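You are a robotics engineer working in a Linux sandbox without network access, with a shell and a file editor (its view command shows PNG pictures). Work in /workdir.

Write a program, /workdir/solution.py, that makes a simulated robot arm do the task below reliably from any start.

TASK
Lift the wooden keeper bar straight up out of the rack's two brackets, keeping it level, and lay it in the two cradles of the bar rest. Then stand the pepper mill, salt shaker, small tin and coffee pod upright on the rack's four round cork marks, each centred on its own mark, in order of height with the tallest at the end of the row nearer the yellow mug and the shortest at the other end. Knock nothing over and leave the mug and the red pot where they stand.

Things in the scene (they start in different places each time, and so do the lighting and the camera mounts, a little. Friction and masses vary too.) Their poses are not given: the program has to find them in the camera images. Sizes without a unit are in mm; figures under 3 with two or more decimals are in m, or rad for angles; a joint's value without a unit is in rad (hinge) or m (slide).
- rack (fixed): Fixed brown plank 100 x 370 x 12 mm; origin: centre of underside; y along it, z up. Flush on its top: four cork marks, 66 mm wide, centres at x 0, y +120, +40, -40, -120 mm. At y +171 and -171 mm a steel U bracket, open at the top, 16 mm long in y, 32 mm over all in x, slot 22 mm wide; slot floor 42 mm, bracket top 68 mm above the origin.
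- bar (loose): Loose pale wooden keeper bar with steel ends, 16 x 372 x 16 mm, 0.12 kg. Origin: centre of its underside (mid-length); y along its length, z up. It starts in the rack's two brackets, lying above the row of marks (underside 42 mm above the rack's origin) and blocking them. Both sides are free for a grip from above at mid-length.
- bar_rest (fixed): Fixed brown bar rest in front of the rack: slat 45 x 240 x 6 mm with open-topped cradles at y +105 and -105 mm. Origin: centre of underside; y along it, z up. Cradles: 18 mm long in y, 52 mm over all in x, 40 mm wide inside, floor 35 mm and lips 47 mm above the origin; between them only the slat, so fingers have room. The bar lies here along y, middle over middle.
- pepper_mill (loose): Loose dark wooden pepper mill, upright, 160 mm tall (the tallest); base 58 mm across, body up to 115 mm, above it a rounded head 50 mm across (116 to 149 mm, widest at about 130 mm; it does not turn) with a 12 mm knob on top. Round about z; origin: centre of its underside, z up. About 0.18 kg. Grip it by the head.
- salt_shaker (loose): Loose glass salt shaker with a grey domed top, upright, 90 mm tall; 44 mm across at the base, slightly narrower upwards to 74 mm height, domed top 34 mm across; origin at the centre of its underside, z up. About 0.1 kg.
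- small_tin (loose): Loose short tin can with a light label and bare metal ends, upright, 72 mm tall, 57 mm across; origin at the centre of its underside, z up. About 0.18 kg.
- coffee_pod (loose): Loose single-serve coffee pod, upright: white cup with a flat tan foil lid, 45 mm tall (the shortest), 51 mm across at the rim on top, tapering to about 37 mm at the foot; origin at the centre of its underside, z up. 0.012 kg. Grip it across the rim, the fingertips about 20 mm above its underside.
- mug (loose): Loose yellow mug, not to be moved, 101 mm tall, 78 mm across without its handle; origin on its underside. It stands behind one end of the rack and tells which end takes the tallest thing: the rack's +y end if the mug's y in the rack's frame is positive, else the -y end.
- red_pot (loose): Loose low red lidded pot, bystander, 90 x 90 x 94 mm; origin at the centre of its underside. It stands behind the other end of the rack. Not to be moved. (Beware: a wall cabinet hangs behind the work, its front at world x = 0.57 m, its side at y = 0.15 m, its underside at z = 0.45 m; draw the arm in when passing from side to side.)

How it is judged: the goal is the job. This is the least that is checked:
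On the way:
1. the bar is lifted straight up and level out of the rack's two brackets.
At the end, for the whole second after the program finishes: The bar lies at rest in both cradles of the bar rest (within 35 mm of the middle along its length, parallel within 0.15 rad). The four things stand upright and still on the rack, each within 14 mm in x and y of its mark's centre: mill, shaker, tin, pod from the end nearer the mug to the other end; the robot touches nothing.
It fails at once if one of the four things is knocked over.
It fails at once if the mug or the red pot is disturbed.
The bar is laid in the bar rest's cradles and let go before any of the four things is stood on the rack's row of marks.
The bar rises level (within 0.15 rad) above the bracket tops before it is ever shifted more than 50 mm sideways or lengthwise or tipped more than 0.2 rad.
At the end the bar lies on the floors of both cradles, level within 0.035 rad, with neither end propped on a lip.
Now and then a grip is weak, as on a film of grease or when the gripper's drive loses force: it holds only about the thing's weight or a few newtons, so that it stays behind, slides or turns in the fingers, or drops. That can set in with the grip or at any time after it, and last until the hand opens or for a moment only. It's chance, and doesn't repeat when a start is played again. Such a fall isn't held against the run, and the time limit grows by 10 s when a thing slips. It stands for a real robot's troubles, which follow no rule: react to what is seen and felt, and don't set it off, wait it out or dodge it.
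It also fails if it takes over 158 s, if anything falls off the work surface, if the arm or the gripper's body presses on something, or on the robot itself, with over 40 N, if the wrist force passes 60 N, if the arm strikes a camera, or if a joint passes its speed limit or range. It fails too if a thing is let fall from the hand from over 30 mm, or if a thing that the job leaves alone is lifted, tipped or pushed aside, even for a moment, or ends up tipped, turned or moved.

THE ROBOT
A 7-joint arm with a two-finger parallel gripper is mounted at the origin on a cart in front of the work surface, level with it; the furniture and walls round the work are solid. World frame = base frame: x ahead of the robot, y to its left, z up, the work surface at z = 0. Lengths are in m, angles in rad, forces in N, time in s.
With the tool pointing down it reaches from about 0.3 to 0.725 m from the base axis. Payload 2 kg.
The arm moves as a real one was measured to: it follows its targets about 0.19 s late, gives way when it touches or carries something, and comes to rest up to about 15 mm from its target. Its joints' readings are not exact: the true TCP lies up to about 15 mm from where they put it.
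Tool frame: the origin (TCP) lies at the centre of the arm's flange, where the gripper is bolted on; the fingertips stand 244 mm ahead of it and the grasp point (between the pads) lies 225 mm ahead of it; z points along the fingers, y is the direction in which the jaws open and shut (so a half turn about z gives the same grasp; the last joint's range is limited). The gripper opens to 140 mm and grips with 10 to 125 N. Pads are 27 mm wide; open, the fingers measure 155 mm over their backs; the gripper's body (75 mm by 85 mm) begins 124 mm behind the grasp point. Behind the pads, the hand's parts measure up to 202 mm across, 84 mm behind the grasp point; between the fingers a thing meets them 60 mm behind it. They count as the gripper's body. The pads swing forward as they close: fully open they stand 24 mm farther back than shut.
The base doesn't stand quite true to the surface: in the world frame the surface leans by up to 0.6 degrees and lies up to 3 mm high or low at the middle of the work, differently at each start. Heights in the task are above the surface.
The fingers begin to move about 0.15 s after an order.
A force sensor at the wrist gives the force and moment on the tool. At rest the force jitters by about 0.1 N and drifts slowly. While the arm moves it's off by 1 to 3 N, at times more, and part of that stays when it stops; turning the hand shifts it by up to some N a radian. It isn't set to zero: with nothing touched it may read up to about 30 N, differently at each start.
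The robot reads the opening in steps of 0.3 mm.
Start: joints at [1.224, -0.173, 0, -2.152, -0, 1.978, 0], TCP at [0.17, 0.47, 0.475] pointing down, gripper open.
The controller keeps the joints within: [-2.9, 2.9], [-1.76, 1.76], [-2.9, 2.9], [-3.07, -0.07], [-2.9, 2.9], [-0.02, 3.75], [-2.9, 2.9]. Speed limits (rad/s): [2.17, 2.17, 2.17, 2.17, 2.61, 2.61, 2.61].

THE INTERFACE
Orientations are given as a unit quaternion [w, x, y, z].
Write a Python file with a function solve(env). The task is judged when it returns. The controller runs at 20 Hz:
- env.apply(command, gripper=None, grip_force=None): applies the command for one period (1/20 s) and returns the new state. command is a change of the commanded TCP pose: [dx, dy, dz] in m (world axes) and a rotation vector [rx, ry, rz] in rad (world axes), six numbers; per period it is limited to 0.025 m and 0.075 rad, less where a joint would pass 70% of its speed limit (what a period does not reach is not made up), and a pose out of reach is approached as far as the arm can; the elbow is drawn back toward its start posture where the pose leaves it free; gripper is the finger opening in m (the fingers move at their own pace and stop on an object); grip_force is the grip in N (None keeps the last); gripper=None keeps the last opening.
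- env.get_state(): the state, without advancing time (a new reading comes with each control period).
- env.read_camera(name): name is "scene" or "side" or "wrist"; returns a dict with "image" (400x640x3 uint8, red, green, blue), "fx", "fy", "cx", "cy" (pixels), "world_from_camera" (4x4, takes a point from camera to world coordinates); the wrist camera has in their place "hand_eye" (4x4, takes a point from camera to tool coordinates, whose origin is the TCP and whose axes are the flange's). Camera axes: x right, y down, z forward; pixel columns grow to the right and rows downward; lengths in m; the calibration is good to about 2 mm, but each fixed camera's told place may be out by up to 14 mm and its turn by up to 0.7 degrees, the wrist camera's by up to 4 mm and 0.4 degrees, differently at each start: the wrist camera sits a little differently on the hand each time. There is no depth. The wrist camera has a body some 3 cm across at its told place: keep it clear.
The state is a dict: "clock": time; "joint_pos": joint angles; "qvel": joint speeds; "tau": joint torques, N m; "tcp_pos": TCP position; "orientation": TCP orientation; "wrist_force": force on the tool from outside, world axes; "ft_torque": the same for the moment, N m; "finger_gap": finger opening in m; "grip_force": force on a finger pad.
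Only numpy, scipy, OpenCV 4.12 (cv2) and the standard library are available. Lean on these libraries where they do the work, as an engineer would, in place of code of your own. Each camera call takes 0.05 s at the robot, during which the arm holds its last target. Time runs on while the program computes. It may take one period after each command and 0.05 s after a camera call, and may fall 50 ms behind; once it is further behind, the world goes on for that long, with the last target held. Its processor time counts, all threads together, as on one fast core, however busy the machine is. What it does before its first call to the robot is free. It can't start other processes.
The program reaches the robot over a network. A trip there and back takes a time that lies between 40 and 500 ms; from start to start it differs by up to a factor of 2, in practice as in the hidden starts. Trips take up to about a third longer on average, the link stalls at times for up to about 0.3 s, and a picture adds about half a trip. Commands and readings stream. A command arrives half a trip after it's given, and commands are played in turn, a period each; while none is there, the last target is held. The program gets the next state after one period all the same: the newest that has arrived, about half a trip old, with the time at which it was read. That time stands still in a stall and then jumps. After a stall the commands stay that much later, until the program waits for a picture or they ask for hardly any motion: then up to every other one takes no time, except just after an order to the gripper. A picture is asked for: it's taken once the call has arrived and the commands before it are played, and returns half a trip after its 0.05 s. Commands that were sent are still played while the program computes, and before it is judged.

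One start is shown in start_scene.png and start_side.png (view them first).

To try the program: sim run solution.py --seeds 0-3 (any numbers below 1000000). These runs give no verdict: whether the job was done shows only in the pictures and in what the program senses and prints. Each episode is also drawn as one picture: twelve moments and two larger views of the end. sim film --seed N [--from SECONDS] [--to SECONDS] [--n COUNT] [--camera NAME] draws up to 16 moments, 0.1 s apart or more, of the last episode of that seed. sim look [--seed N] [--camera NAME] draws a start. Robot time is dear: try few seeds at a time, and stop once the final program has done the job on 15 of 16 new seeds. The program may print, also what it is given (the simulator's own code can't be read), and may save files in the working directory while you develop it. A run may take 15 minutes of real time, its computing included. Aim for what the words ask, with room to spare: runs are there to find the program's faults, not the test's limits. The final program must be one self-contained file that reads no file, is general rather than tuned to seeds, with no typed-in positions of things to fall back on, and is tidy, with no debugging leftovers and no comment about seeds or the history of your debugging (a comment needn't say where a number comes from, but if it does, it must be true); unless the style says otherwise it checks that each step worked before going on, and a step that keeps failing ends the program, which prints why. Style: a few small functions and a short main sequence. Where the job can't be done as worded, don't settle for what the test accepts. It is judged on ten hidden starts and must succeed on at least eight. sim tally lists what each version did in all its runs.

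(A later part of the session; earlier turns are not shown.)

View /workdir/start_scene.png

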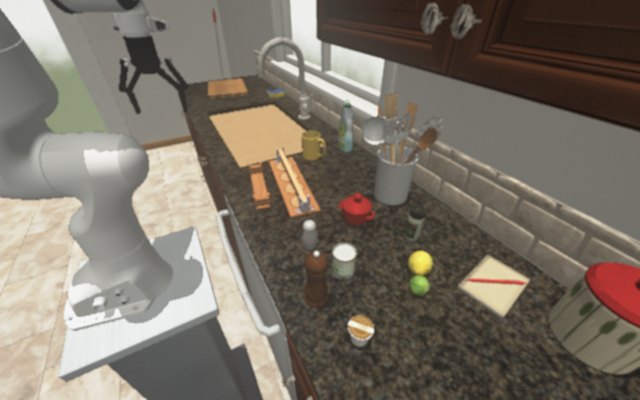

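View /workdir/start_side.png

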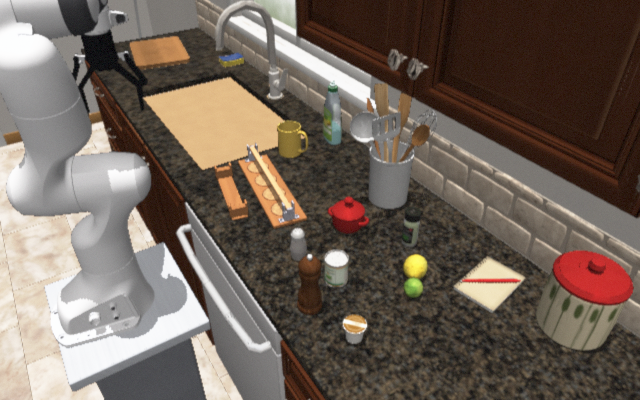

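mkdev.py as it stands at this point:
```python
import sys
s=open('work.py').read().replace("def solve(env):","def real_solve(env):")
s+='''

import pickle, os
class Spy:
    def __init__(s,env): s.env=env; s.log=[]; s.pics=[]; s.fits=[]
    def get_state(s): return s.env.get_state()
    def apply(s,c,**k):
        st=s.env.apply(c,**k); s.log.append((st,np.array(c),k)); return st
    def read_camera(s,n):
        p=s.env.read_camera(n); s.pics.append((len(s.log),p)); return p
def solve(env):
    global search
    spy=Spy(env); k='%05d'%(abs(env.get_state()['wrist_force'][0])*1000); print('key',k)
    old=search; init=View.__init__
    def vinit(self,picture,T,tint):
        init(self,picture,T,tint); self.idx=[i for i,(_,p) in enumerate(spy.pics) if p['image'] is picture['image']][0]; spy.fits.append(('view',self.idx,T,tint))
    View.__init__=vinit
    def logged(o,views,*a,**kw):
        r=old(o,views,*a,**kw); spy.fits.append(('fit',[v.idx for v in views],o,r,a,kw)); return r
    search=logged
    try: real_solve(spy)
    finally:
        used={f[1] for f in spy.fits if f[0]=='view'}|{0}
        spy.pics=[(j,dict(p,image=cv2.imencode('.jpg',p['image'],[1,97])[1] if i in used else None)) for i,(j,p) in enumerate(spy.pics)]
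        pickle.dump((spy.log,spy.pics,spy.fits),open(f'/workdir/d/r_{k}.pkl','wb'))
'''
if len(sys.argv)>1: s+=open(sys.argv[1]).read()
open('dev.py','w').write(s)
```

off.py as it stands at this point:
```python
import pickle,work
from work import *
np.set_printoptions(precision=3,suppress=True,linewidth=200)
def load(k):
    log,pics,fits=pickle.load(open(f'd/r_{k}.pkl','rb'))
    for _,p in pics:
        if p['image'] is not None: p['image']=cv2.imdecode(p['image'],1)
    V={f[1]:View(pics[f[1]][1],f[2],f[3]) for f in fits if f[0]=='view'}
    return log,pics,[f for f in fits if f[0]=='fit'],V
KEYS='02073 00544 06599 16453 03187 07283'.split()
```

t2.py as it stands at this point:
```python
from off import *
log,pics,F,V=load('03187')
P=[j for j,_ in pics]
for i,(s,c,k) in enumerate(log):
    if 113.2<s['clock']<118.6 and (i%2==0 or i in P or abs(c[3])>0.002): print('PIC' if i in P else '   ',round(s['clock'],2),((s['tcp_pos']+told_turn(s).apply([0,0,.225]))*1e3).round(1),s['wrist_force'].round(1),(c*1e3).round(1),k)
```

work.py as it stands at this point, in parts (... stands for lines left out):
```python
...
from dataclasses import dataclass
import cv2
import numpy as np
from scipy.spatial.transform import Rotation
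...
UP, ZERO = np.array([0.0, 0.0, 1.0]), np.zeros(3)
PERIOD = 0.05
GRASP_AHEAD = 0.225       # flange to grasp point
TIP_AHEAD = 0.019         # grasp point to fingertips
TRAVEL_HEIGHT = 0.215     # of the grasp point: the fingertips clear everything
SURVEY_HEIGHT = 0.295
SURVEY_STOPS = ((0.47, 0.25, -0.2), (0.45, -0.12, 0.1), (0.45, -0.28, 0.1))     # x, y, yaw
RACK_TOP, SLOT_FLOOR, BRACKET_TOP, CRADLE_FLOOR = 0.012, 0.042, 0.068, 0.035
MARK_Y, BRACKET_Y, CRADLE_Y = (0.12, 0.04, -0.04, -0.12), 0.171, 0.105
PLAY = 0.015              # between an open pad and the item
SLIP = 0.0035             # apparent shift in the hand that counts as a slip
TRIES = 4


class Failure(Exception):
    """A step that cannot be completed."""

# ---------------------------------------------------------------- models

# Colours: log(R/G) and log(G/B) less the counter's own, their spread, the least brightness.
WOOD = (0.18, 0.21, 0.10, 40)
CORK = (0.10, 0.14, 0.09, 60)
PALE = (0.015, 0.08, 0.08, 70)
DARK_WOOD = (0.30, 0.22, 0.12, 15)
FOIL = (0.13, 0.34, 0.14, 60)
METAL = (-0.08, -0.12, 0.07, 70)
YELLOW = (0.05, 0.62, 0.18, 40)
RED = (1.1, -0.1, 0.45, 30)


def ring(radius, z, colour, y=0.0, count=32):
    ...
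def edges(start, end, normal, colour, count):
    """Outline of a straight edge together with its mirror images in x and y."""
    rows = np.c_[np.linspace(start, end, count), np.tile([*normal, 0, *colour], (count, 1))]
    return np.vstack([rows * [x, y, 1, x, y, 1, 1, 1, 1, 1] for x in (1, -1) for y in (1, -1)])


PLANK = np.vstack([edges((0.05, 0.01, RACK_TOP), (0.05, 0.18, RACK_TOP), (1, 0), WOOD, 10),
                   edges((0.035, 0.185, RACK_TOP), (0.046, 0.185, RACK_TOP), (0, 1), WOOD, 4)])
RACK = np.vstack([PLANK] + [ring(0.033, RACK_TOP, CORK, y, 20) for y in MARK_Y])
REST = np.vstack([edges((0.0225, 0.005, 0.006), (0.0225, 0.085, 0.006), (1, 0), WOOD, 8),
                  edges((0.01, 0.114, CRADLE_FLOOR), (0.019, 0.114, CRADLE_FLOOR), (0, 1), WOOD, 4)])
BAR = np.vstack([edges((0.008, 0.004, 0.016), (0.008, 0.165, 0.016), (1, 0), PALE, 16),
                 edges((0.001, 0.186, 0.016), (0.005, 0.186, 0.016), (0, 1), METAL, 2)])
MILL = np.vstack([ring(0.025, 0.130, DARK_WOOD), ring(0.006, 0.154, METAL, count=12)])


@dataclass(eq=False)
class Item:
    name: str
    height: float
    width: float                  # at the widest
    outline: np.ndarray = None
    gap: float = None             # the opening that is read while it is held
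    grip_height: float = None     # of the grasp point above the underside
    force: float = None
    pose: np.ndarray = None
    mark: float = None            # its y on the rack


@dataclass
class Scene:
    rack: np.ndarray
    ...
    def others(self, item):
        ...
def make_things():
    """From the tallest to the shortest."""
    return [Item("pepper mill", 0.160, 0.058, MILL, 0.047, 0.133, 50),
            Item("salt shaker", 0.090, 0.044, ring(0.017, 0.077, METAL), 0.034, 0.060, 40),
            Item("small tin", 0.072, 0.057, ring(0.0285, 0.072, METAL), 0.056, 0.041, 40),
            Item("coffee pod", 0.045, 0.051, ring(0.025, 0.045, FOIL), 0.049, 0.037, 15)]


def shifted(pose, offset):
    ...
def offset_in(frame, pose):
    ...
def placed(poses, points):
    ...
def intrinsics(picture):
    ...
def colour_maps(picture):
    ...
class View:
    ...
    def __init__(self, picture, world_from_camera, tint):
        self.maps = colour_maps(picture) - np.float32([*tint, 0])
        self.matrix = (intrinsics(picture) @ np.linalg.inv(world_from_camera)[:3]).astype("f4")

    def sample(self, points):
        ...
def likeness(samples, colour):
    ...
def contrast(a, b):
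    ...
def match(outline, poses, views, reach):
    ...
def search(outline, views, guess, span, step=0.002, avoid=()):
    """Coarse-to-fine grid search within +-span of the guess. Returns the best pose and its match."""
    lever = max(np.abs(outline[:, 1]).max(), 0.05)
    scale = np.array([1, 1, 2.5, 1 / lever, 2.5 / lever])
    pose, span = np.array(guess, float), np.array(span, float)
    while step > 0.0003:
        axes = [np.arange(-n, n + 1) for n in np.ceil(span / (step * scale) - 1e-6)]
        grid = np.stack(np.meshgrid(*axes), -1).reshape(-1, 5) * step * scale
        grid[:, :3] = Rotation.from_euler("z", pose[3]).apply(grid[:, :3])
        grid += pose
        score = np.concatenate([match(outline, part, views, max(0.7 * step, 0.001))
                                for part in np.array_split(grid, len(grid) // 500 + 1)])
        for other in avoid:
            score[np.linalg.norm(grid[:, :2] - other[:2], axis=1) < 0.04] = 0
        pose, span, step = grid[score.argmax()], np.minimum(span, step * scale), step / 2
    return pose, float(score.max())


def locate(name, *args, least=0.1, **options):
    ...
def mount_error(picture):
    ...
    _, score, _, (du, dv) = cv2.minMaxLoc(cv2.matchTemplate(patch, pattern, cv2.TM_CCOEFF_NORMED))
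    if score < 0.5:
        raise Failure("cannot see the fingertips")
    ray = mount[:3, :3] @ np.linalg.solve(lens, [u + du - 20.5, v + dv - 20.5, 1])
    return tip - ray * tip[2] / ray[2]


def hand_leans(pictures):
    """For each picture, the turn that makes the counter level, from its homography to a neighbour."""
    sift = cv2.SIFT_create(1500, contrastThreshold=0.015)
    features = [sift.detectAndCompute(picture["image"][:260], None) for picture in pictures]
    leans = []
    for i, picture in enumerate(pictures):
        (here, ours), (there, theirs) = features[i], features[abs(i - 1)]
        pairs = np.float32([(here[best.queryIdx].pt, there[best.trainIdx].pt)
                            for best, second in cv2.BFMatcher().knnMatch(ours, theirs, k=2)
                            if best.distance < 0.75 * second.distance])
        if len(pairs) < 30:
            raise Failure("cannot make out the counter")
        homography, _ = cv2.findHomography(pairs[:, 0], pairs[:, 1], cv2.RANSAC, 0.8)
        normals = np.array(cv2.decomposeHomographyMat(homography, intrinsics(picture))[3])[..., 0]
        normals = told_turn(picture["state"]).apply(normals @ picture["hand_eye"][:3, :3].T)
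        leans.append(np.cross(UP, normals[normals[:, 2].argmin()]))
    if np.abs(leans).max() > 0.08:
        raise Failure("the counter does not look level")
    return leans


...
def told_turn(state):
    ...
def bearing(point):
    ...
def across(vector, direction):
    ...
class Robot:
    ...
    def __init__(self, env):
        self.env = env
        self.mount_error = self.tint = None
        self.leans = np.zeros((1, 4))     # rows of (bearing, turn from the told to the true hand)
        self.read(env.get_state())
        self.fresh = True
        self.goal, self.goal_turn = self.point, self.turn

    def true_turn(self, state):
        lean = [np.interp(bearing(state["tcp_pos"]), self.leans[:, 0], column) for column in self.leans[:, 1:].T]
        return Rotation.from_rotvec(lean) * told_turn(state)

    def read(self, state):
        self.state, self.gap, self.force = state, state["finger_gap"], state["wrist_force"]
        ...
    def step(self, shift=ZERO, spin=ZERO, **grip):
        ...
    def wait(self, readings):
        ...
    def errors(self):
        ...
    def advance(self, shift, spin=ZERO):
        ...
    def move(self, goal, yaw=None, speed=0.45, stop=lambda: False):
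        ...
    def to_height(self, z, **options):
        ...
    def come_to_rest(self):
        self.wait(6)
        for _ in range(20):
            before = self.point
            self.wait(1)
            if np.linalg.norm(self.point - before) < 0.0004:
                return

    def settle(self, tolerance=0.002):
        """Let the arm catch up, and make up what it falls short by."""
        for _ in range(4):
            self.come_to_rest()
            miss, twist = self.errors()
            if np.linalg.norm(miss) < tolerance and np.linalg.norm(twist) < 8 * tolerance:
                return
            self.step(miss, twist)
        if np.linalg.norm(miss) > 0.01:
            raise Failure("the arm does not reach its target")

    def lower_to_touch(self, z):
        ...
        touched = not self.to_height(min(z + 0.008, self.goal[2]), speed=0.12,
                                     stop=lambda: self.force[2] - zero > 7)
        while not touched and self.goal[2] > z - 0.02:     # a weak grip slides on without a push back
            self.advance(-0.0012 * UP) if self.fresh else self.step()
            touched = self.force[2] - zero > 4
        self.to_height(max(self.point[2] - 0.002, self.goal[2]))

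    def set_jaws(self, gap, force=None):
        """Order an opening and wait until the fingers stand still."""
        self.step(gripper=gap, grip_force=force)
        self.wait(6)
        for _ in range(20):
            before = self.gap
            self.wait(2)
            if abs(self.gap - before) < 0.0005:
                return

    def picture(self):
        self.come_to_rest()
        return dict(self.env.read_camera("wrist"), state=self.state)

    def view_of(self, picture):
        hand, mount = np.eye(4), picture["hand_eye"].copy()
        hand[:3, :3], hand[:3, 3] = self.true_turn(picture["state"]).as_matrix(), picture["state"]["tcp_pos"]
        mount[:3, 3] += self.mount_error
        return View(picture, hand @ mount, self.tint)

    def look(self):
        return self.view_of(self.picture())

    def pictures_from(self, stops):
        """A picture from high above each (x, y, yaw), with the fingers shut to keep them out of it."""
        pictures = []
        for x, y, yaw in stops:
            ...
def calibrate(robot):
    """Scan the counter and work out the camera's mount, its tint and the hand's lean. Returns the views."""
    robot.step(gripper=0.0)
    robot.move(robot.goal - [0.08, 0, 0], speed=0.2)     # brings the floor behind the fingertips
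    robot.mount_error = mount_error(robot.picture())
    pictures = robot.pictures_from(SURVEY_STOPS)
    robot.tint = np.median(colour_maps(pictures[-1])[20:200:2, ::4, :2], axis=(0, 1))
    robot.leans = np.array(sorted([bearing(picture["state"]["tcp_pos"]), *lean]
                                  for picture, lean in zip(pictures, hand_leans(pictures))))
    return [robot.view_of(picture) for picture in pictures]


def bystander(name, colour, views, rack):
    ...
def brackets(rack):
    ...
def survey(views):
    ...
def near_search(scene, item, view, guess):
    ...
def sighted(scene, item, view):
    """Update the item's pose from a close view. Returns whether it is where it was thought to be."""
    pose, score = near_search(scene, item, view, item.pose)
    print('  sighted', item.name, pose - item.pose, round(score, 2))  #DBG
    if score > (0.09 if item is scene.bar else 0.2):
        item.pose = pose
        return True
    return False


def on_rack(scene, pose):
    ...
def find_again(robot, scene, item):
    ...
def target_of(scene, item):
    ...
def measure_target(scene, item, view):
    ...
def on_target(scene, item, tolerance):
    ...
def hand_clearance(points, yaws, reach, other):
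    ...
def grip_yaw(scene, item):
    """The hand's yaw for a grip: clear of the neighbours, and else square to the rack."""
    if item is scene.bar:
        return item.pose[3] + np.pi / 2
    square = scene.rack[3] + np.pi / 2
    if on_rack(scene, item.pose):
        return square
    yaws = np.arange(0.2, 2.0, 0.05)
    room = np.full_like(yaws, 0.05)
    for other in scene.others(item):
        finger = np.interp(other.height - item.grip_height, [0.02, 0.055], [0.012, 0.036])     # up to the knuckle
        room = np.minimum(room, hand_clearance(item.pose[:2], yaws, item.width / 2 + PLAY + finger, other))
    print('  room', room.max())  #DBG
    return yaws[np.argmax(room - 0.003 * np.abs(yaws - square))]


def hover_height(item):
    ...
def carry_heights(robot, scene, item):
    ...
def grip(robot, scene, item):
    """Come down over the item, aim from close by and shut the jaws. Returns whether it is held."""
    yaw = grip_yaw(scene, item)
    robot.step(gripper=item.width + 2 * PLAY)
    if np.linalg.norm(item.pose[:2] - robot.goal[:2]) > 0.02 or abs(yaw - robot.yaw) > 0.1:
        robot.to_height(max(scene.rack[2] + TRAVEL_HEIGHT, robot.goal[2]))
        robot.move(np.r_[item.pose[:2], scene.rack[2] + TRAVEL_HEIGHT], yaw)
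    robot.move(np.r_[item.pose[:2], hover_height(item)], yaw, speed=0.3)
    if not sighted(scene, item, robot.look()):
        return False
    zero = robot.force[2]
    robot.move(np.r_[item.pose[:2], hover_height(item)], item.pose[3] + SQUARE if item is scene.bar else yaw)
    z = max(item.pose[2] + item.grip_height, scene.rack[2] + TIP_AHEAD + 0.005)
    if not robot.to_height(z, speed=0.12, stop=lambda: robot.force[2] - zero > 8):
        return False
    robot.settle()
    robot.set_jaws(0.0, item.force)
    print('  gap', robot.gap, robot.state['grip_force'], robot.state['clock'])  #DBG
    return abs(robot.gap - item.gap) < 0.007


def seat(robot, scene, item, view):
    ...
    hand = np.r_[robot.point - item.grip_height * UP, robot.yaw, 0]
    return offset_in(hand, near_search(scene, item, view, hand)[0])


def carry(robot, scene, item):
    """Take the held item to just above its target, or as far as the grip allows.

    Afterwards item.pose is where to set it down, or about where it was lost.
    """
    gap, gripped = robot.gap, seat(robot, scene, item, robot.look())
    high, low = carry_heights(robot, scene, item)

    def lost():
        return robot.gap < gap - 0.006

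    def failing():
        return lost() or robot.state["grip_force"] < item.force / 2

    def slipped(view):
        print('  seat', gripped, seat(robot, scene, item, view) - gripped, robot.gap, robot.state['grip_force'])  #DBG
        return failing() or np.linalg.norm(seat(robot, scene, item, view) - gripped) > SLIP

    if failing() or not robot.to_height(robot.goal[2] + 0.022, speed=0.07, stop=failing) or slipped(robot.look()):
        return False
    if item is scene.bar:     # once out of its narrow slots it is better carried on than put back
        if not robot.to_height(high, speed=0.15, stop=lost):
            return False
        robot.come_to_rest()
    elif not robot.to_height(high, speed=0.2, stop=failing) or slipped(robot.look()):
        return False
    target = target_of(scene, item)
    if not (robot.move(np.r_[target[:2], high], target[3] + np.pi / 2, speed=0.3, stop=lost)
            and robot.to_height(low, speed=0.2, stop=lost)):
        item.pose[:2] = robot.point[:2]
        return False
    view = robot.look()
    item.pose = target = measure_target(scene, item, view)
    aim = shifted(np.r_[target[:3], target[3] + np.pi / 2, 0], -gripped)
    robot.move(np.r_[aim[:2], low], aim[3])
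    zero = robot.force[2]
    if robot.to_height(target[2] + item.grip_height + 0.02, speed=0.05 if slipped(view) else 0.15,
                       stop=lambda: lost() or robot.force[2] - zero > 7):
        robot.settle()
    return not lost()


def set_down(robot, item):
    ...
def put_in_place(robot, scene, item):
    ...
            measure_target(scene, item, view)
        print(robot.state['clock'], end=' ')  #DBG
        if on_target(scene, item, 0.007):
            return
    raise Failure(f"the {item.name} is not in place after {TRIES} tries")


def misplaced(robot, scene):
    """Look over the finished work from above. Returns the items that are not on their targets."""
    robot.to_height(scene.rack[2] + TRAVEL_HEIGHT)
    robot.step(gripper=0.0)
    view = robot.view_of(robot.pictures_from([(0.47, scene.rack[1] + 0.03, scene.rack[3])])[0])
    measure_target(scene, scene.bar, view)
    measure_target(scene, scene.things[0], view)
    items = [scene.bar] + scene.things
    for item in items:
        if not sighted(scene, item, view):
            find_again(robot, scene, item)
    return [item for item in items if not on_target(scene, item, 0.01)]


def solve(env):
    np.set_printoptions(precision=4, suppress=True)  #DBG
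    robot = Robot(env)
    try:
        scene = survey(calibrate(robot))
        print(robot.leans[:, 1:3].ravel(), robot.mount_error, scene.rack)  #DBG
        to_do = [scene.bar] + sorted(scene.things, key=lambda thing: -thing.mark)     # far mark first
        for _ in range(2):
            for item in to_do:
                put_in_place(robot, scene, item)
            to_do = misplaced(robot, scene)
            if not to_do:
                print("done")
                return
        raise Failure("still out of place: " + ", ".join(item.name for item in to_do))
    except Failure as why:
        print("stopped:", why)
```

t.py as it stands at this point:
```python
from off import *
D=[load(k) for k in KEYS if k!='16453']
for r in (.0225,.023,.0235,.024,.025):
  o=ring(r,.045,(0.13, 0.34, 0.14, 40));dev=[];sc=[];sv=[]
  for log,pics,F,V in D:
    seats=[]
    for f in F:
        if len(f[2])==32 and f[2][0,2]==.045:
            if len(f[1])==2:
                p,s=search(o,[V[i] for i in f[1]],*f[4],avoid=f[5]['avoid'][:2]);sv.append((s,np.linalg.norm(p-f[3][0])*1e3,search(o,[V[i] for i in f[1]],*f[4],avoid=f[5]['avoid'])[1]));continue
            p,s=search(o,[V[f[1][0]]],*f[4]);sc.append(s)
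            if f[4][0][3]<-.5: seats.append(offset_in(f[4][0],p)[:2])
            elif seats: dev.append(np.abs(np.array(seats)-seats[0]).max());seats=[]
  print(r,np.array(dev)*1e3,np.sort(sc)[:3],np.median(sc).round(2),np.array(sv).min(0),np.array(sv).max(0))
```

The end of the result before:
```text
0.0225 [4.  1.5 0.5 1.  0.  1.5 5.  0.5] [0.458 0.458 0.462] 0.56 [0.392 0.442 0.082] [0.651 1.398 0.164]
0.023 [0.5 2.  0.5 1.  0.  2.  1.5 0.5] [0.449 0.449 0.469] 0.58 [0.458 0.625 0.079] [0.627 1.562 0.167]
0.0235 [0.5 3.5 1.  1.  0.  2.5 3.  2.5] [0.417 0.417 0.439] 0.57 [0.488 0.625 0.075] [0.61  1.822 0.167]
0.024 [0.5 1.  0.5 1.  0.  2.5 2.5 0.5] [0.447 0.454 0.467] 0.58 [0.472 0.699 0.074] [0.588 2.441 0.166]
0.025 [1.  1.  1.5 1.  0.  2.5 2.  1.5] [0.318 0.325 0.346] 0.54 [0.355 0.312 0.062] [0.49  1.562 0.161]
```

```bash
cd /workdir; sed -i 's/max(0.7 \* step, 0.001)/max(0.7 * step, 0.0006)/' work.py; sed -i 's/(.0225,.023,.0235,.024,.025)/(.023,.0233,.0236,.024,.025)/' t.py; python3 t.py
```

```text
0.023 [0.5 1.5 0.5 1.  0.  1.5 1.5 0.5] [0.387 0.387 0.392] 0.51 [0.371 0.313 0.062] [0.538 1.562 0.129]
0.0233 [0.5 2.5 0.5 2.  0.  2.  1.5 1. ] [0.372 0.372 0.402] 0.51 [0.387 0.442 0.059] [0.51  1.822 0.13 ]
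0.0236 [0.5 3.  0.5 0.5 0.  3.  1.5 2. ] [0.361 0.361 0.38 ] 0.5 [0.388 0.699 0.058] [0.491 1.822 0.129]
0.024 [0.5 0.5 1.5 1.  0.  2.5 2.5 0.5] [0.374 0.38  0.387] 0.52 [0.375 0.884 0.058] [0.472 2.441 0.128]
0.025 [0.5 1.5 1.5 0.5 0.  3.  2.  1.5] [0.255 0.266 0.268] 0.49 [0.279 0.312 0.05 ] [0.377 2.096 0.124]
```

```bash
cd /workdir; python3 - <<'E'
s=open('work.py').read()
def rep(a,b):
    global s
    assert s.count(a)==1,(s.count(a),a)
    s=s.replace(a,b)
def between(a,b,new):
    global s
    i=s.index(a);j=s.index(b,i);s=s[:i]+new+s[j:]
rep("0.7 * step, 0.0006","0.7 * step, 0.0008")
rep("ring(0.025, 0.045, FOIL)","ring(0.023, 0.045, FOIL)")
rep("FOIL = (0.13, 0.34, 0.14, 60)","FOIL = (0.13, 0.34, 0.14, 40)")
rep("SLIP = 0.0035 ","SLIP = 0.004  ")
rep("(0.09 if item is scene.bar else 0.2)","(0.12 if item is scene.bar else 0.25)")
between("def hand_leans(","# ------",'''def counter_geometry(pictures):
    """Per picture, from the counter's homography to the one before (for the first: to the second):
    the turn that levels the counter, and the ratio of this camera's height to that one's."""
    sift = cv2.SIFT_create(1500, contrastThreshold=0.015)
    features = [sift.detectAndCompute(picture["image"][:260], None) for picture in pictures]
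    leans, ratios = [], []
    for i, picture in enumerate(pictures):
        (here, ours), (there, theirs) = features[i], features[abs(i - 1)]
        pairs = np.float32([(here[best.queryIdx].pt, there[best.trainIdx].pt)
                            for best, second in cv2.BFMatcher().knnMatch(ours, theirs, k=2)
                            if best.distance < 0.75 * second.distance])
        if len(pairs) < 30:
            raise Failure("cannot make out the counter")
        homography, _ = cv2.findHomography(pairs[:, 0], pairs[:, 1], cv2.RANSAC, 0.8)
        _, turns, shifts, normals = map(np.array, cv2.decomposeHomographyMat(homography, intrinsics(picture)))
        downs = told_turn(picture["state"]).apply(normals[..., 0] @ picture["hand_eye"][:3, :3].T)
        best = downs[:, 2].argmin()
        leans.append(np.cross(UP, downs[best]))
        ratios.append(1 / np.linalg.det(turns[best] + shifts[best] @ normals[best].T))
    if np.abs(leans).max() > 0.08:
        raise Failure("the counter does not look level")
    return leans, ratios


''')
between("        self.leans = np.zeros","        self.read(env","        self.trims = np.zeros((1, 5))     # rows of (bearing, turn and rise from the told to the true hand)\n")
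between("    def true_turn(","    def step(",'''    def hand(self, state):
        """The flange's position and turn, corrected by the calibration."""
        *lean, rise = [np.interp(bearing(state["tcp_pos"]), self.trims[:, 0], trim) for trim in self.trims.T[1:]]
        return state["tcp_pos"] + rise * UP, Rotation.from_rotvec(lean) * told_turn(state)

    def read(self, state):
        self.state, self.gap, self.force = state, state["finger_gap"], state["wrist_force"]
        flange, self.turn = self.hand(state)
        self.point = flange + self.turn.apply(GRASP_AHEAD * UP)
        self.yaw = bearing(self.turn.apply([1, 0, 0]))

''')
between("    def view_of(","    def look(",'''    def view_of(self, picture):
        flange, turn = self.hand(picture["state"])
        camera = np.eye(4)
        camera[:3, :3] = turn.as_matrix() @ picture["hand_eye"][:3, :3]
        camera[:3, 3] = flange + turn.apply(picture["hand_eye"][:3, 3] + self.mount_error)
        return View(picture, camera, self.tint)

''')
rep("        self.maps = colour_maps(picture)","        self.height = world_from_camera[2, 3]\n        self.maps = colour_maps(picture)")
between("    robot.leans = np.array(","    return [robot.view_of",'''    leans, ratios = counter_geometry(pictures)
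    bearings = [bearing(picture["state"]["tcp_pos"]) for picture in pictures]
    robot.trims = np.c_[bearings, leans, np.zeros(len(pictures))][::-1]
    heights = np.array([robot.view_of(picture).height for picture in pictures])
    robot.trims[::-1, 4] = heights[0] * np.cumprod([1] + ratios[1:]) - heights
''')
rep("and the hand's lean. Returns the views.","and the arm's errors. Returns the views.")
rep("robot.leans[:, 1:3].ravel()","robot.trims[:, [1, 2, 4]].ravel()")
between("    def settle(","    def set_jaws(",'''    def settle(self):
        """Let the arm catch up, and make up what it falls short by."""
        for _ in range(4):
            self.come_to_rest()
            miss, twist = self.errors()
            if np.linalg.norm(miss) < 0.0025 and np.linalg.norm(twist) < 0.025:
                return
            self.step(np.clip(miss, -0.006, 0.006), np.clip(twist, -0.01, 0.01))
        if np.linalg.norm(miss) > 0.01:
            raise Failure("the arm does not reach its target")

    def lower_to_touch(self, z, slow_from):
        """From rest, go down until the load meets something, as it should at height z.

        A weak grip slides on with no push to be felt, so the way ends a little below z.
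        """
        zero, speed, idle = self.force[2], 0, 0
        while self.force[2] - zero < 4 + 30 * speed and idle < 10:
            speed = min(speed + 0.02, np.interp(self.goal[2] - slow_from, [0, 0.03], [0.022, 0.1]))
            if self.fresh and self.goal[2] > z - 0.015:
                self.advance(-speed * PERIOD * UP)
            else:
                self.step()
                idle += self.fresh and self.goal[2] <= z - 0.015
        self.to_height(max(self.point[2] - 0.002, self.goal[2]))

''')
between("    robot.step(gripper=item.width + 2 * PLAY)","    if np.linalg.norm(item.pose[:2] - robot.goal","    robot.step(gripper=item.opening)\n")
rep("item.width / 2 + PLAY + finger","item.opening / 2 + finger")
rep("PLAY = 0.015              # between an open pad and the item\n","")
rep("    mark: float = None            # its y on the rack\n","""    mark: float = None            # its y on the rack

    @property
    def opening(self):
        return max(self.width + 0.03, 0.07)
""")
between("    aim = shifted(np.r_","def misplaced(",'''    aim = shifted(np.r_[target[:3], target[3] + SQUARE, 0], -gripped)
    slid = slipped(view)
    robot.move(np.r_[aim[:2], low], aim[3])
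    return not slid


def set_down(robot, item, gently):
    """Lower the item on to what is below it. Returns False if the hand has lost it."""
    z = item.pose[2] + item.grip_height
    if robot.gap > EMPTY and robot.goal[2] > z + 0.005:
        robot.lower_to_touch(z, z + (0.05 if gently else 0.012))
        print('  touch', robot.point[2] - z, robot.errors())  #DBG
    return robot.gap > EMPTY


def put_in_place(robot, scene, item):
    for _ in range(TRIES):
        dropped = False
        if grip(robot, scene, item):
            firm = carry(robot, scene, item)
            if not firm:
                print(f"the grip on the {item.name} has slipped")
                robot.come_to_rest()
            dropped = not set_down(robot, item, gently=not firm)
        robot.set_jaws(item.opening)
        robot.to_height(max(hover_height(item), robot.goal[2]), speed=0.25)
        view = robot.look()
        if dropped or not sighted(scene, item, view):
            find_again(robot, scene, item)
        elif np.linalg.norm(offset_in(target_of(scene, item), item.pose)) < 0.03:
            measure_target(scene, item, view)
        print(robot.state['clock'], end=' ')  #DBG
        if on_target(scene, item, 0.008):
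            return
    raise Failure(f"the {item.name} is not in place after {TRIES} tries")


''')
rep("    Afterwards item.pose is where","    Returns whether the grip held firm. Afterwards item.pose is where")
rep("TRIES = 4","EMPTY = 0.005             # shut jaws that read less than this hold nothing\nTRIES = 4")
rep("on_target(scene, item, 0.01)","on_target(scene, item, 0.011)")
open('work.py','w').write(s)
E
python3 mkdev.py; sim run dev.py --seeds 4,5,7,8 > o1.txt; grep -v -e '  seat' -e '  sighted' -e '  room' -e '  gap' o1.txt
```

```text
seed 4: ran (101.92 s, 0.67 s of it while the program computed)
  peaks (forces smoothed over 0.04 s; joint_speed as a share of its limit): {'wrist_N': 8.31, 'joint_speed': 0.52}
  printed:
    key 16453
    mug [ 0.0022 73.2733] [ 0.6267 -0.0287  0.0525]
    red pot [29.653   0.0083] [0.6902 0.373  0.0525]
    [ 0.0265 -0.0027 -0.0015  0.023   0.0054 -0.0017  0.0081  0.0162  0.    ] [0.0024 0.0016 0.    ] [ 0.5159  0.2123  0.0025 -0.3811  0.    ]
      touch 0.0025709223035827525 (array([ 0.0015, -0.0011, -0.002 ]), array([-0.0037, -0.0006,  0.0045]))
    23.9 bar off by [ 0.0006 -0.0011  0.    ] [0.0006 0.    ]
    the grip on the coffee pod has slipped
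    32.2417 coffee pod off by [ 0.0414 -0.4199 -0.012 ] [0.3811 0.    ]
      touch 0.002023822546007824 (array([-0.0024,  0.0002, -0.0019]), array([0.0009, 0.0083, 0.009 ]))
    46.2 coffee pod off by [0.0024 0.001  0.    ] [0.002 0.   ]
      touch 0.0022121058804350432 (array([-0.0013,  0.0004, -0.0021]), array([0.0048, 0.0043, 0.    ]))
    62.7333 small tin off by [ 0.0017 -0.0014  0.    ] [-0.002  0.   ]
      touch 0.0006877119549783678 (array([-0.0018, -0.0003, -0.0019]), array([ 0.0008,  0.0063, -0.0001]))
    82.275 salt shaker off by [ 0.0021 -0.0007  0.    ] [0. 0.]
      touch 0.002439009805742215 (array([-0.0007, -0.0004, -0.002 ]), array([0.0002, 0.0035, 0.0005]))
    98.5667 pepper mill off by [-0.0003 -0.0016  0.    ] [0.0041 0.    ]
    bar off by [0.0011 0.0041 0.    ] [-0.0063  0.    ]
    pepper mill off by [ 0.0009 -0.0044  0.    ] [0.0061 0.    ]
    salt shaker off by [ 0.002  -0.0005  0.    ] [0.0061 0.    ]
    small tin off by [ 0.0015 -0.002   0.    ] [0.0061 0.    ]
    coffee pod off by [ 0.0025 -0.0002  0.    ] [0.0061 0.    ]
    done
seed 5: ran (99.3 s, 0.67 s of it while the program computed)
  peaks (forces smoothed over 0.04 s; joint_speed as a share of its limit): {'wrist_N': 7.78, 'joint_speed': 0.52}
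  printed:
    key 03187
    mug [ 0.0018 71.0568] [ 0.6023 -0.0446  0.0525]
    red pot [20.2434  0.0063] [0.67   0.354  0.0525]
    [ 0.0161  0.0047  0.0051  0.0087  0.0116  0.0039 -0.0005  0.0224  0.    ] [0.0043 0.0022 0.    ] [ 0.5079  0.2208  0.0025 -0.3264  0.    ]
      touch 0.004550036308673719 (array([-0.0034, -0.003 , -0.0012]), array([-0.0105,  0.0122, -0.0013]))
    24.2833 bar off by [ 0.0041 -0.0004  0.    ] [-0.0027  0.    ]
      touch 0.0008850909262799397 (array([-0.0005,  0.0008, -0.002 ]), array([0.0024, 0.0034, 0.0049]))
    41.5917 coffee pod off by [ 0.001  -0.0026  0.    ] [0. 0.]
      touch 0.0016110506951089107 (array([-0.0015,  0.0005, -0.0019]), array([ 0.0048,  0.0048, -0.0004]))
    61.7167 small tin off by [ 0.0024 -0.0038  0.    ] [-0.0041  0.    ]
      touch 0.0012570165764505398 (array([-0.0013, -0.0004, -0.0019]), array([ 0.0017,  0.0037, -0.0001]))
    79.1167 salt shaker off by [ 0.0005 -0.0014  0.    ] [-0.002  0.   ]
      touch 0.0008497155908885612 (array([-0.0009, -0.0005, -0.002 ]), array([-0.0003,  0.002 ,  0.0003]))
    95.775 pepper mill off by [ 0.0019 -0.0044  0.    ] [0.002 0.   ]
    bar off by [0.0048 0.0049 0.    ] [-0.0134  0.    ]
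    pepper mill off by [ 0.0019 -0.0054  0.    ] [0.0061 0.    ]
    salt shaker off by [ 0.0012 -0.0006  0.    ] [0.0041 0.    ]
    small tin off by [ 0.0022 -0.0033  0.    ] [0.002 0.   ]
    coffee pod off by [ 0.0018 -0.0023  0.    ] [0.0041 0.    ]
    done
seed 7: ran (104.83 s, 0.66 s of it while the program computed)
  peaks (forces smoothed over 0.04 s; joint_speed as a share of its limit): {'wrist_N': 7.69, 'joint_speed': 0.51}
  printed:
    key 03910
    mug [ 0.0056 80.3543] [ 0.6153 -0.0432  0.0575]
    red pot [41.7049  0.0068] [0.6633 0.3479 0.0575]
    [ 0.0176  0.012   0.0048  0.0047  0.0233  0.004  -0.0029  0.0323  0.    ] [-0.0001  0.0004  0.    ] [ 0.4992  0.2237  0.0075 -0.3365  0.    ]
    the grip on the bar has slipped
    18.525 bar off by [0.1188 0.0085 0.007 ] [0.0432 0.    ]
      touch 0.001339643107743052 (array([ 0.0002, -0.0026, -0.002 ]), array([-0.0045, -0.0028,  0.0055]))
    30.7667 bar off by [ 0.0002 -0.0004  0.    ] [0.0045 0.    ]
      touch 0.0023817867328456976 (array([-0.0016, -0.0006, -0.002 ]), array([-0.0006,  0.0032, -0.0008]))
    49.1667 coffee pod off by [-0.0003 -0.0008 -0.    ] [-0.002  0.   ]
      touch 0.0017813888133010047 (array([-0.001 ,  0.0005, -0.0019]), array([ 0.0048,  0.0044, -0.0008]))
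    65.9583 small tin off by [ 0.0011 -0.0034  0.    ] [0. 0.]
      touch 0.0021027631708958328 (array([-0.0007, -0.0003, -0.002 ]), array([0.0011, 0.0011, 0.0001]))
    84.725 salt shaker off by [ 0.0025 -0.0028  0.    ] [0. 0.]
      touch 0.0023723849159131005 (array([-0.001 , -0.0006, -0.0019]), array([-0.001 ,  0.0038,  0.0008]))
    101.4167 pepper mill off by [ 0.0011 -0.003   0.    ] [0. 0.]
    bar off by [0.0004 0.0071 0.    ] [0.009 0.   ]
    pepper mill off by [ 0.0017 -0.0056  0.    ] [0. 0.]
    salt shaker off by [ 0.0003 -0.003  -0.    ] [0.002 0.   ]
    small tin off by [ 0.0017 -0.0034 -0.    ] [0.002 0.   ]
    coffee pod off by [ 0.0003 -0.0017 -0.    ] [0.002 0.   ]
    done
seed 8: ran (112.81 s, 0.73 s of it while the program computed)
  peaks (forces smoothed over 0.04 s; joint_speed as a share of its limit): {'wrist_N': 8.9, 'joint_speed': 0.51}
  printed:
    key 00293
    mug [20.717   0.0128] [0.6859 0.3638 0.0537]
    red pot [  0.0018 167.5271] [ 0.6006 -0.0535  0.0537]
    [0.0217 0.0013 0.0006 0.0152 0.0102 0.0006 0.0059 0.0198 0.    ] [-0.0007  0.0003  0.    ] [ 0.4969  0.2322  0.0037 -0.1743  0.    ]
      touch 0.005288109910529679 (array([ 0.001 , -0.0017, -0.002 ]), array([-0.0012,  0.0011,  0.0046]))
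    24.375 bar off by [ 0.0029 -0.0008  0.    ] [-0.0114  0.    ]
    the grip on the pepper mill has slipped
    33.0083 pepper mill off by [ 0.0696 -0.5794 -0.012 ] [0.1743 0.    ]
      touch -0.0010202659130385816 (array([-0.0044,  0.0008, -0.0005]), array([0.0031, 0.0157, 0.0015]))
    48.0333 pepper mill off by [ 0.0089 -0.0024  0.    ] [-0.0041  0.    ]
      touch -0.0006795569358408193 (array([-0.0002, -0.0017, -0.002 ]), array([-0.0042,  0.0021,  0.0011]))
    60.0583 pepper mill off by [0.0006 0.0021 0.    ] [0. 0.]
      touch 0.0012912273190711504 (array([-0.0003,  0.0005, -0.0019]), array([ 0.0042,  0.0032, -0.001 ]))
    75.625 salt shaker off by [ 0.0012 -0.0024  0.    ] [0. 0.]
      touch 2.546517252544067e-05 (array([-0.0015, -0.0009, -0.002 ]), array([ 0.0028,  0.0022, -0.0008]))
    93.6 small tin off by [ 0.0025 -0.0008 -0.    ] [-0.002  0.   ]
      touch 0.0016976838887940646 (array([-0.0014, -0.0001, -0.002 ]), array([0.0013, 0.0031, 0.0007]))
    109.0083 coffee pod off by [ 0.0021 -0.0029  0.    ] [0. 0.]
    bar off by [0.003  0.0041 0.    ] [-0.0069  0.    ]
    pepper mill off by [ 0.0009  0.0022 -0.    ] [0.002 0.   ]
    salt shaker off by [ 0.0016 -0.0022  0.    ] [0.0061 0.    ]
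    small tin off by [ 0.0028 -0.0001 -0.    ] [0.0041 0.    ]
    coffee pod off by [ 0.003  -0.0023  0.    ] [0.0101 0.    ]
    done
seed 4 drawn, picture: /workdir/pics/film_25_4.png
seed 5 drawn, picture: /workdir/pics/film_25_5.png
seed 7 drawn, picture: /workdir/pics/film_25_7.png
seed 8 drawn, picture: /workdir/pics/film_25_8.png
4 run
```

```bash
cd /workdir; cat > t2.py <<'E'
from off import *
import sys
for k,a,b in (('03187',19.8,23.2),('00293',42.3,47.2)):
  log,pics,F,V=load(k)
  P=[j for j,_ in pics]
  for i,(s,c,kk) in enumerate(log):
    if a<s['clock']<b and (i%2==0 or i in P or kk): print('PIC' if i in P else '   ',round(s['clock'],2),((s['tcp_pos']+told_turn(s).apply([0,0,.225]))*1e3).round(1),s['wrist_force'].round(1),round(s['grip_force']),(c*1e3).round(1),kk)
  print()
E
python3 t2.py; sed -n '/^seed 8: ran/,$p' o1.txt | sed -n '14,32p'
```

```text
    19.83 [403.  276.6 115.8] [  4.4 -18.9  -4. ] 65 [0. 0. 0. 0. 0. 0.] {}
PIC 20.07 [403.6 275.5 115.6] [  4.1 -19.   -4.3] 65 [-0.4  0.7 -0.3  0.6 -0.8  0.5] {}
    20.12 [403.7 275.3 115.6] [  4.2 -19.   -4.2] 65 [-0.6  1.7 -0.2  0.6 -0.8  1.1] {}
    20.23 [403.8 275.2 115.6] [  4.4 -19.   -4.2] 65 [-0.4  0.7 -0.3  0.6 -0.8  0.5] {}
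    20.32 [403.5 275.6 115.6] [  4.9 -19.2  -4.3] 65 [-0.4  0.4 -2.   0.6 -0.8 -0. ] {}
    20.43 [402.3 277.3 115.6] [  4.2 -19.2  -4.5] 65 [-0.3  0.4 -4.   0.6 -0.8 -0.1] {}
    20.53 [400.4 279.2 115.2] [  4.4 -19.   -3.8] 65 [-0.2  0.4 -5.   0.6 -0.8 -0.2] {}
    20.62 [398.7 280.1 113.6] [  4.1 -18.6  -4.2] 65 [-0.1  0.3 -5.   0.6 -0.9 -0.3] {}
    20.73 [397.6 280.8 109.2] [  4.1 -20.5  -3.6] 65 [ 0.1  0.2 -3.9  0.4 -0.7 -0.3] {}
    20.83 [396.5 281.4 100.8] [  4.  -19.   -3.8] 65 [ 0.2  0.3 -3.   0.1 -0.4 -0.2] {}
    20.93 [395.7 281.9  91.8] [  4.4 -19.9  -4. ] 65 [ 0.3  0.3 -2.2 -0.1 -0.3 -0.1] {}
    21.02 [395.2 282.4  82.4] [  3.8 -19.2  -3.1] 65 [ 0.4  0.3 -1.7 -0.3 -0.3  0. ] {}
    21.13 [395.2 283.1  74.4] [  4.9 -19.6  -4.2] 65 [ 0.4  0.3 -1.3 -0.4 -0.5  0.1] {}
    21.22 [395.6 283.7  69.9] [  5.3 -19.4  -4. ] 65 [ 0.3  0.2 -1.1 -0.5 -0.6  0.2] {}
    21.32 [396.  284.3  65.7] [  6.1 -18.4  -3.8] 65 [ 0.3  0.2 -1.1 -0.5 -0.7  0.3] {}
    21.4 [396.3 284.7  63.6] [  5.  -18.4  -3.9] 65 [ 0.2  0.2 -1.1 -0.6 -0.7  0.4] {}
    21.52 [396.8 285.2  61. ] [  4.5 -19.1  -4.6] 65 [ 0.2  0.1 -1.1 -0.6 -0.7  0.4] {}
    21.62 [397.1 285.6  59.3] [  3.9 -19.1  -3.9] 65 [ 0.2  0.1 -1.1 -0.7 -0.7  0.5] {}
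    21.71 [397.5 286.   57.6] [  4.  -18.9  -4.5] 65 [ 0.2  0.1 -1.1 -0.8 -0.6  0.5] {}
    21.82 [398.  286.1  55.2] [  5.1 -18.5  -4.2] 65 [ 0.1  0.1 -1.1 -0.8 -0.6  0.5] {}
    21.93 [398.6 286.   53. ] [  4.4 -18.9  -3.9] 65 [ 0.1  0.1 -1.1 -0.7 -0.5  0.5] {}
    22.02 [399.4 286.1  51.1] [  3.4 -19.9  -1. ] 65 [ 0.1  0.  -1.1 -0.6 -0.4  0.4] {}
    22.12 [400.7 286.7  51. ] [  3.6 -18.8  -1.9] 65 [ 0.1  0.  -1.1 -0.7 -0.1  0.3] {}
    22.23 [401.5 286.9  50.6] [  3.7 -19.3  -0.7] 65 [ 0.   0.  -1.1 -0.7  0.2  0.2] {}
    22.32 [402.4 287.3  50.2] [  3.2 -19.1   0.4] 65 [ 0.  -0.  -1.1 -0.7  0.4  0.1] {}
    22.43 [403.3 287.6  49.7] [  3.2 -19.6   2.1] 66 [-0.  -0.   2.  -0.8  0.7  0. ] {}
    22.52 [404.  287.8  49.4] [  2.6 -20.5   2.4] 66 [-0.  -0.   5.6 -0.8  0.8 -0. ] {}
    22.62 [404.4 287.9  49.2] [  2.1 -20.1   3.3] 66 [-0.  -0.1  2.  -0.8  1.  -0.1] {}
    22.68 [404.5 288.   49.3] [  2.4 -20.    2.8] 66 [0. 0. 0. 0. 0. 0.] {'gripper': 0.07, 'grip_force': None}
    22.73 [405.1 288.4  49.8] [  3.  -19.5   0.5] 65 [0. 0. 0. 0. 0. 0.] {}
    22.82 [406.1 289.   50.6] [  4.  -18.8  -3. ] 65 [0. 0. 0. 0. 0. 0.] {}
    22.93 [406.2 289.1  50.7] [  3.8 -18.9  -3.2] 0 [0. 0. 0. 0. 0. 0.] {}
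    23.01 [406.2 289.1  50.7] [  4.2 -18.7  -3.2] 0 [0. 0. 0. 0. 0. 0.] {}
    23.13 [406.3 289.   50.7] [  3.9 -18.9  -3.1] 0 [0. 0. 0. 0. 0. 0.] {}

    42.42 [491.2 290.6 260.1] [ 2.6  5.3 10.4] 31 [ 1.   3.  -0.1 -1.6 -0.2  0. ] {}
    42.51 [495.6 305.  259.6] [2.4 3.4 9.7] 31 [ 0.8  1.4 -0.  -1.6  0.2  0. ] {}
    42.62 [500.4 320.1 258.7] [1.7 5.6 9.9] 31 [ 0.6  0.8 -1.4 -1.6  0.5  0.1] {}
    42.72 [503.9 330.5 257.9] [ 2.3  4.3 11.4] 31 [ 0.7  0.8 -5.3 -1.6  0.8  0. ] {}
    42.77 [505.4 334.1 257.4] [ 1.9  5.7 11.1] 31 [ 0.7  0.8 -6.1 -1.6  0.8 -0. ] {}
    42.77 [505.4 334.1 257.4] [ 1.9  5.7 11.1] 31 [ 0.   0.  -3.7  0.   0.   0. ] {}
PIC 43.31 [510.1 339.2 231. ] [2.9 4.8 9.6] 31 [0. 0. 0. 0. 0. 0.] {}
    43.42 [510.2 339.7 225.9] [1.9 4.7 9.3] 31 [0. 0. 0. 0. 0. 0.] {}
    43.52 [510.3 339.6 224.8] [2.  4.7 9.8] 31 [0. 0. 0. 0. 0. 0.] {}
PIC 43.73 [510.9 339.2 224.3] [ 2.1  5.1 10. ] 31 [ 0.  -0.2  0.2  0.3 -1.6 -0.6] {}
    43.77 [510.9 339.2 224.3] [ 2.2  5.3 10.4] 31 [-0.  -0.2  0.2  0.5 -1.6 -1.4] {}
    43.87 [510.9 339.3 224.2] [ 2.1  5.  10.5] 31 [-0.  -0.3  0.2  0.6 -1.6 -0.6] {}
    43.97 [511.5 339.3 224.2] [ 1.7  5.  10.6] 31 [ 0.1  0.3 -2.   0.6 -1.6 -0.1] {}
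    44.08 [512.8 339.1 224.2] [ 2.   5.6 11.2] 31 [ 0.1  0.4 -4.   0.6 -1.6 -0. ] {}
    44.17 [514.3 339.2 224.2] [ 1.9  5.7 10.8] 31 [ 0.2  0.4 -5.   0.6 -1.4  0. ] {}
    44.28 [516.2 340.2 223.2] [ 2.   5.2 11.3] 31 [ 0.2  0.4 -5.   0.5 -1.   0.1] {}
    44.38 [517.4 341.3 218.8] [ 2.4  6.3 10.6] 31 [ 0.3  0.4 -5.   0.2 -0.5  0.1] {}
    44.48 [518.  342.6 209.3] [ 1.6  4.7 10.2] 31 [ 0.3  0.5 -3.9  0.  -0.1  0.1] {}
    44.58 [518.3 343.6 199.2] [2.9 5.6 9.7] 31 [ 0.3  0.5 -3.  -0.1 -0.   0.2] {}
    44.68 [518.6 344.6 187.4] [ 3.3  5.3 10.6] 31 [ 0.3  0.5 -2.2 -0.2 -0.   0.2] {}
    44.77 [518.9 345.3 179. ] [ 2.6  4.8 11.1] 31 [ 0.2  0.4 -1.7 -0.2 -0.2  0.2] {}
    44.88 [519.5 346.2 171.8] [ 1.7  5.5 10.3] 31 [ 0.2  0.3 -1.3 -0.2 -0.3  0.2] {}
    44.98 [520.1 347.  167.4] [ 1.7  4.6 10.6] 31 [ 0.1  0.3 -1.1 -0.1 -0.4  0.2] {}
    45.08 [520.6 347.7 164.8] [ 2.1  5.2 10.4] 31 [ 0.1  0.2 -1.1 -0.1 -0.3  0.1] {}
    45.18 [521.2 348.3 162.5] [ 2.3  5.1 10.7] 31 [ 0.1  0.1 -1.1 -0.1 -0.3  0.1] {}
    45.27 [521.7 348.7 160.9] [ 2.2  4.3 10.2] 31 [ 0.   0.1 -1.1 -0.  -0.2  0.1] {}
    45.38 [522.2 348.9 159. ] [ 1.8  5.1 10.1] 31 [ 0.   0.  -1.1  0.  -0.1  0. ] {}
    45.48 [522.6 349.  156.9] [ 1.7  5.1 10.1] 31 [ 0.   0.  -1.1  0.1  0.   0. ] {}
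    45.58 [522.9 349.  154.5] [ 2.7  5.4 10.3] 31 [-0.  -0.  -1.1  0.1  0.1  0. ] {}
    45.67 [523.1 348.9 152.5] [2.  5.6 9.9] 31 [-0.  -0.  -1.1  0.2  0.2  0. ] {}
    45.78 [523.6 349.  150.4] [ 2.2  5.5 13.5] 31 [-0.  -0.  -1.1  0.2  0.2  0. ] {}
    45.88 [523.9 349.  150.3] [ 1.6  4.7 13.4] 31 [-0.  -0.  -1.1  0.3  0.4  0. ] {}
    45.98 [524.3 349.2 150.1] [ 1.9  4.6 14.4] 31 [-0.  -0.1 -1.1  0.3  0.5 -0. ] {}
    46.08 [525.1 349.3 149.8] [ 2.1  5.3 15. ] 32 [-0.  -0.1 -1.1  0.3  0.7 -0. ] {}
    46.18 [526.  349.2 149.4] [ 3.   4.6 15.4] 32 [0. 0. 0. 0. 0. 0.] {}
    46.27 [526.6 348.9 148.9] [ 2.7  4.6 15.3] 33 [-0.1 -0.   4.8  0.2  1.1  0.1] {}
    46.38 [526.8 348.4 147.9] [ 3.   4.9 15.6] 34 [-0.1 -0.   2.2  0.2  1.2  0.1] {}
    46.43 [526.8 348.2 147.7] [ 2.4  4.9 14.6] 34 [0. 0. 0. 0. 0. 0.] {'gripper': 0.088, 'grip_force': None}
    46.47 [526.8 348.2 147.7] [ 2.8  4.8 15. ] 34 [0. 0. 0. 0. 0. 0.] {}
    46.58 [526.7 348.4 147.8] [ 2.3  5.2 13.3] 34 [0. 0. 0. 0. 0. 0.] {}
    46.68 [526.7 348.4 147.8] [ 2.6  5.4 11.7] 0 [0. 0. 0. 0. 0. 0.] {}
    46.77 [526.7 348.4 147.7] [ 2.6  5.4 12.1] 0 [0. 0. 0. 0. 0. 0.] {}
    46.88 [526.7 348.3 147.7] [ 2.4  5.5 12.1] 0 [-0.  -0.   1.4  0.5  1.4  0. ] {}
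    46.98 [526.8 348.2 147.6] [ 2.6  5.4 11.8] 0 [-0.  -0.1  6.   0.6  1.5  0. ] {}
    47.08 [526.9 348.  147.6] [ 2.4  5.2 11.8] 0 [-0.  -0.1  8.5  0.6  1.5  0. ] {}
    47.11 [526.9 348.1 147.7] [ 2.2  5.3 11.5] 0 [-0.  -0.1  9.   0.6  1.5  0.1] {}
    47.11 [526.9 348.1 147.7] [ 2.2  5.3 11.5] 0 [0.  0.  7.5 0.  0.  0. ] {}

    24.375 bar off by [ 0.0029 -0.0008  0.    ] [-0.0114  0.    ]
      room 0.05
      sighted pepper mill [-0.001   0.0005  0.      0.      0.    ] 0.72
      gap 0.044871999999999995 49.59732140181586 30.575
    the grip on the pepper mill has slipped
      sighted pepper mill [ 0.003 -0.001  0.     0.     0.   ] 0.72
    33.0083 pepper mill off by [ 0.0696 -0.5794 -0.012 ] [0.1743 0.    ]
      room 0.05
      sighted pepper mill [-0.0005  0.      0.      0.      0.    ] 0.73
      gap 0.044556 50.02570882348664 36.1833
      seat [-0.002 -0.     0.   ] [ 0.     -0.0005  0.    ] 0.045503999999999996 29.980116900363033
      seat [-0.002 -0.     0.   ] [ 0.     -0.0005  0.    ] 0.045503999999999996 30.790291800449516
      seat [-0.002 -0.     0.   ] [-0. -0.  0.] 0.045503999999999996 30.797409961475672
      touch -0.0010202659130385816 (array([-0.0044,  0.0008, -0.0005]), array([0.0031, 0.0157, 0.0015]))
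      sighted pepper mill [ 0.009  -0.0037  0.      0.      0.    ] 0.68
    48.0333 pepper mill off by [ 0.0089 -0.0024  0.    ] [-0.0041  0.    ]
      sighted pepper mill [-0.0007 -0.0009  0.      0.      0.    ] 0.68
      gap 0.044556 49.67756129765803 51.85
      seat [ 0.0005 -0.      0.    ] [-0.  0.  0.] 0.044556 49.454164083117576
```

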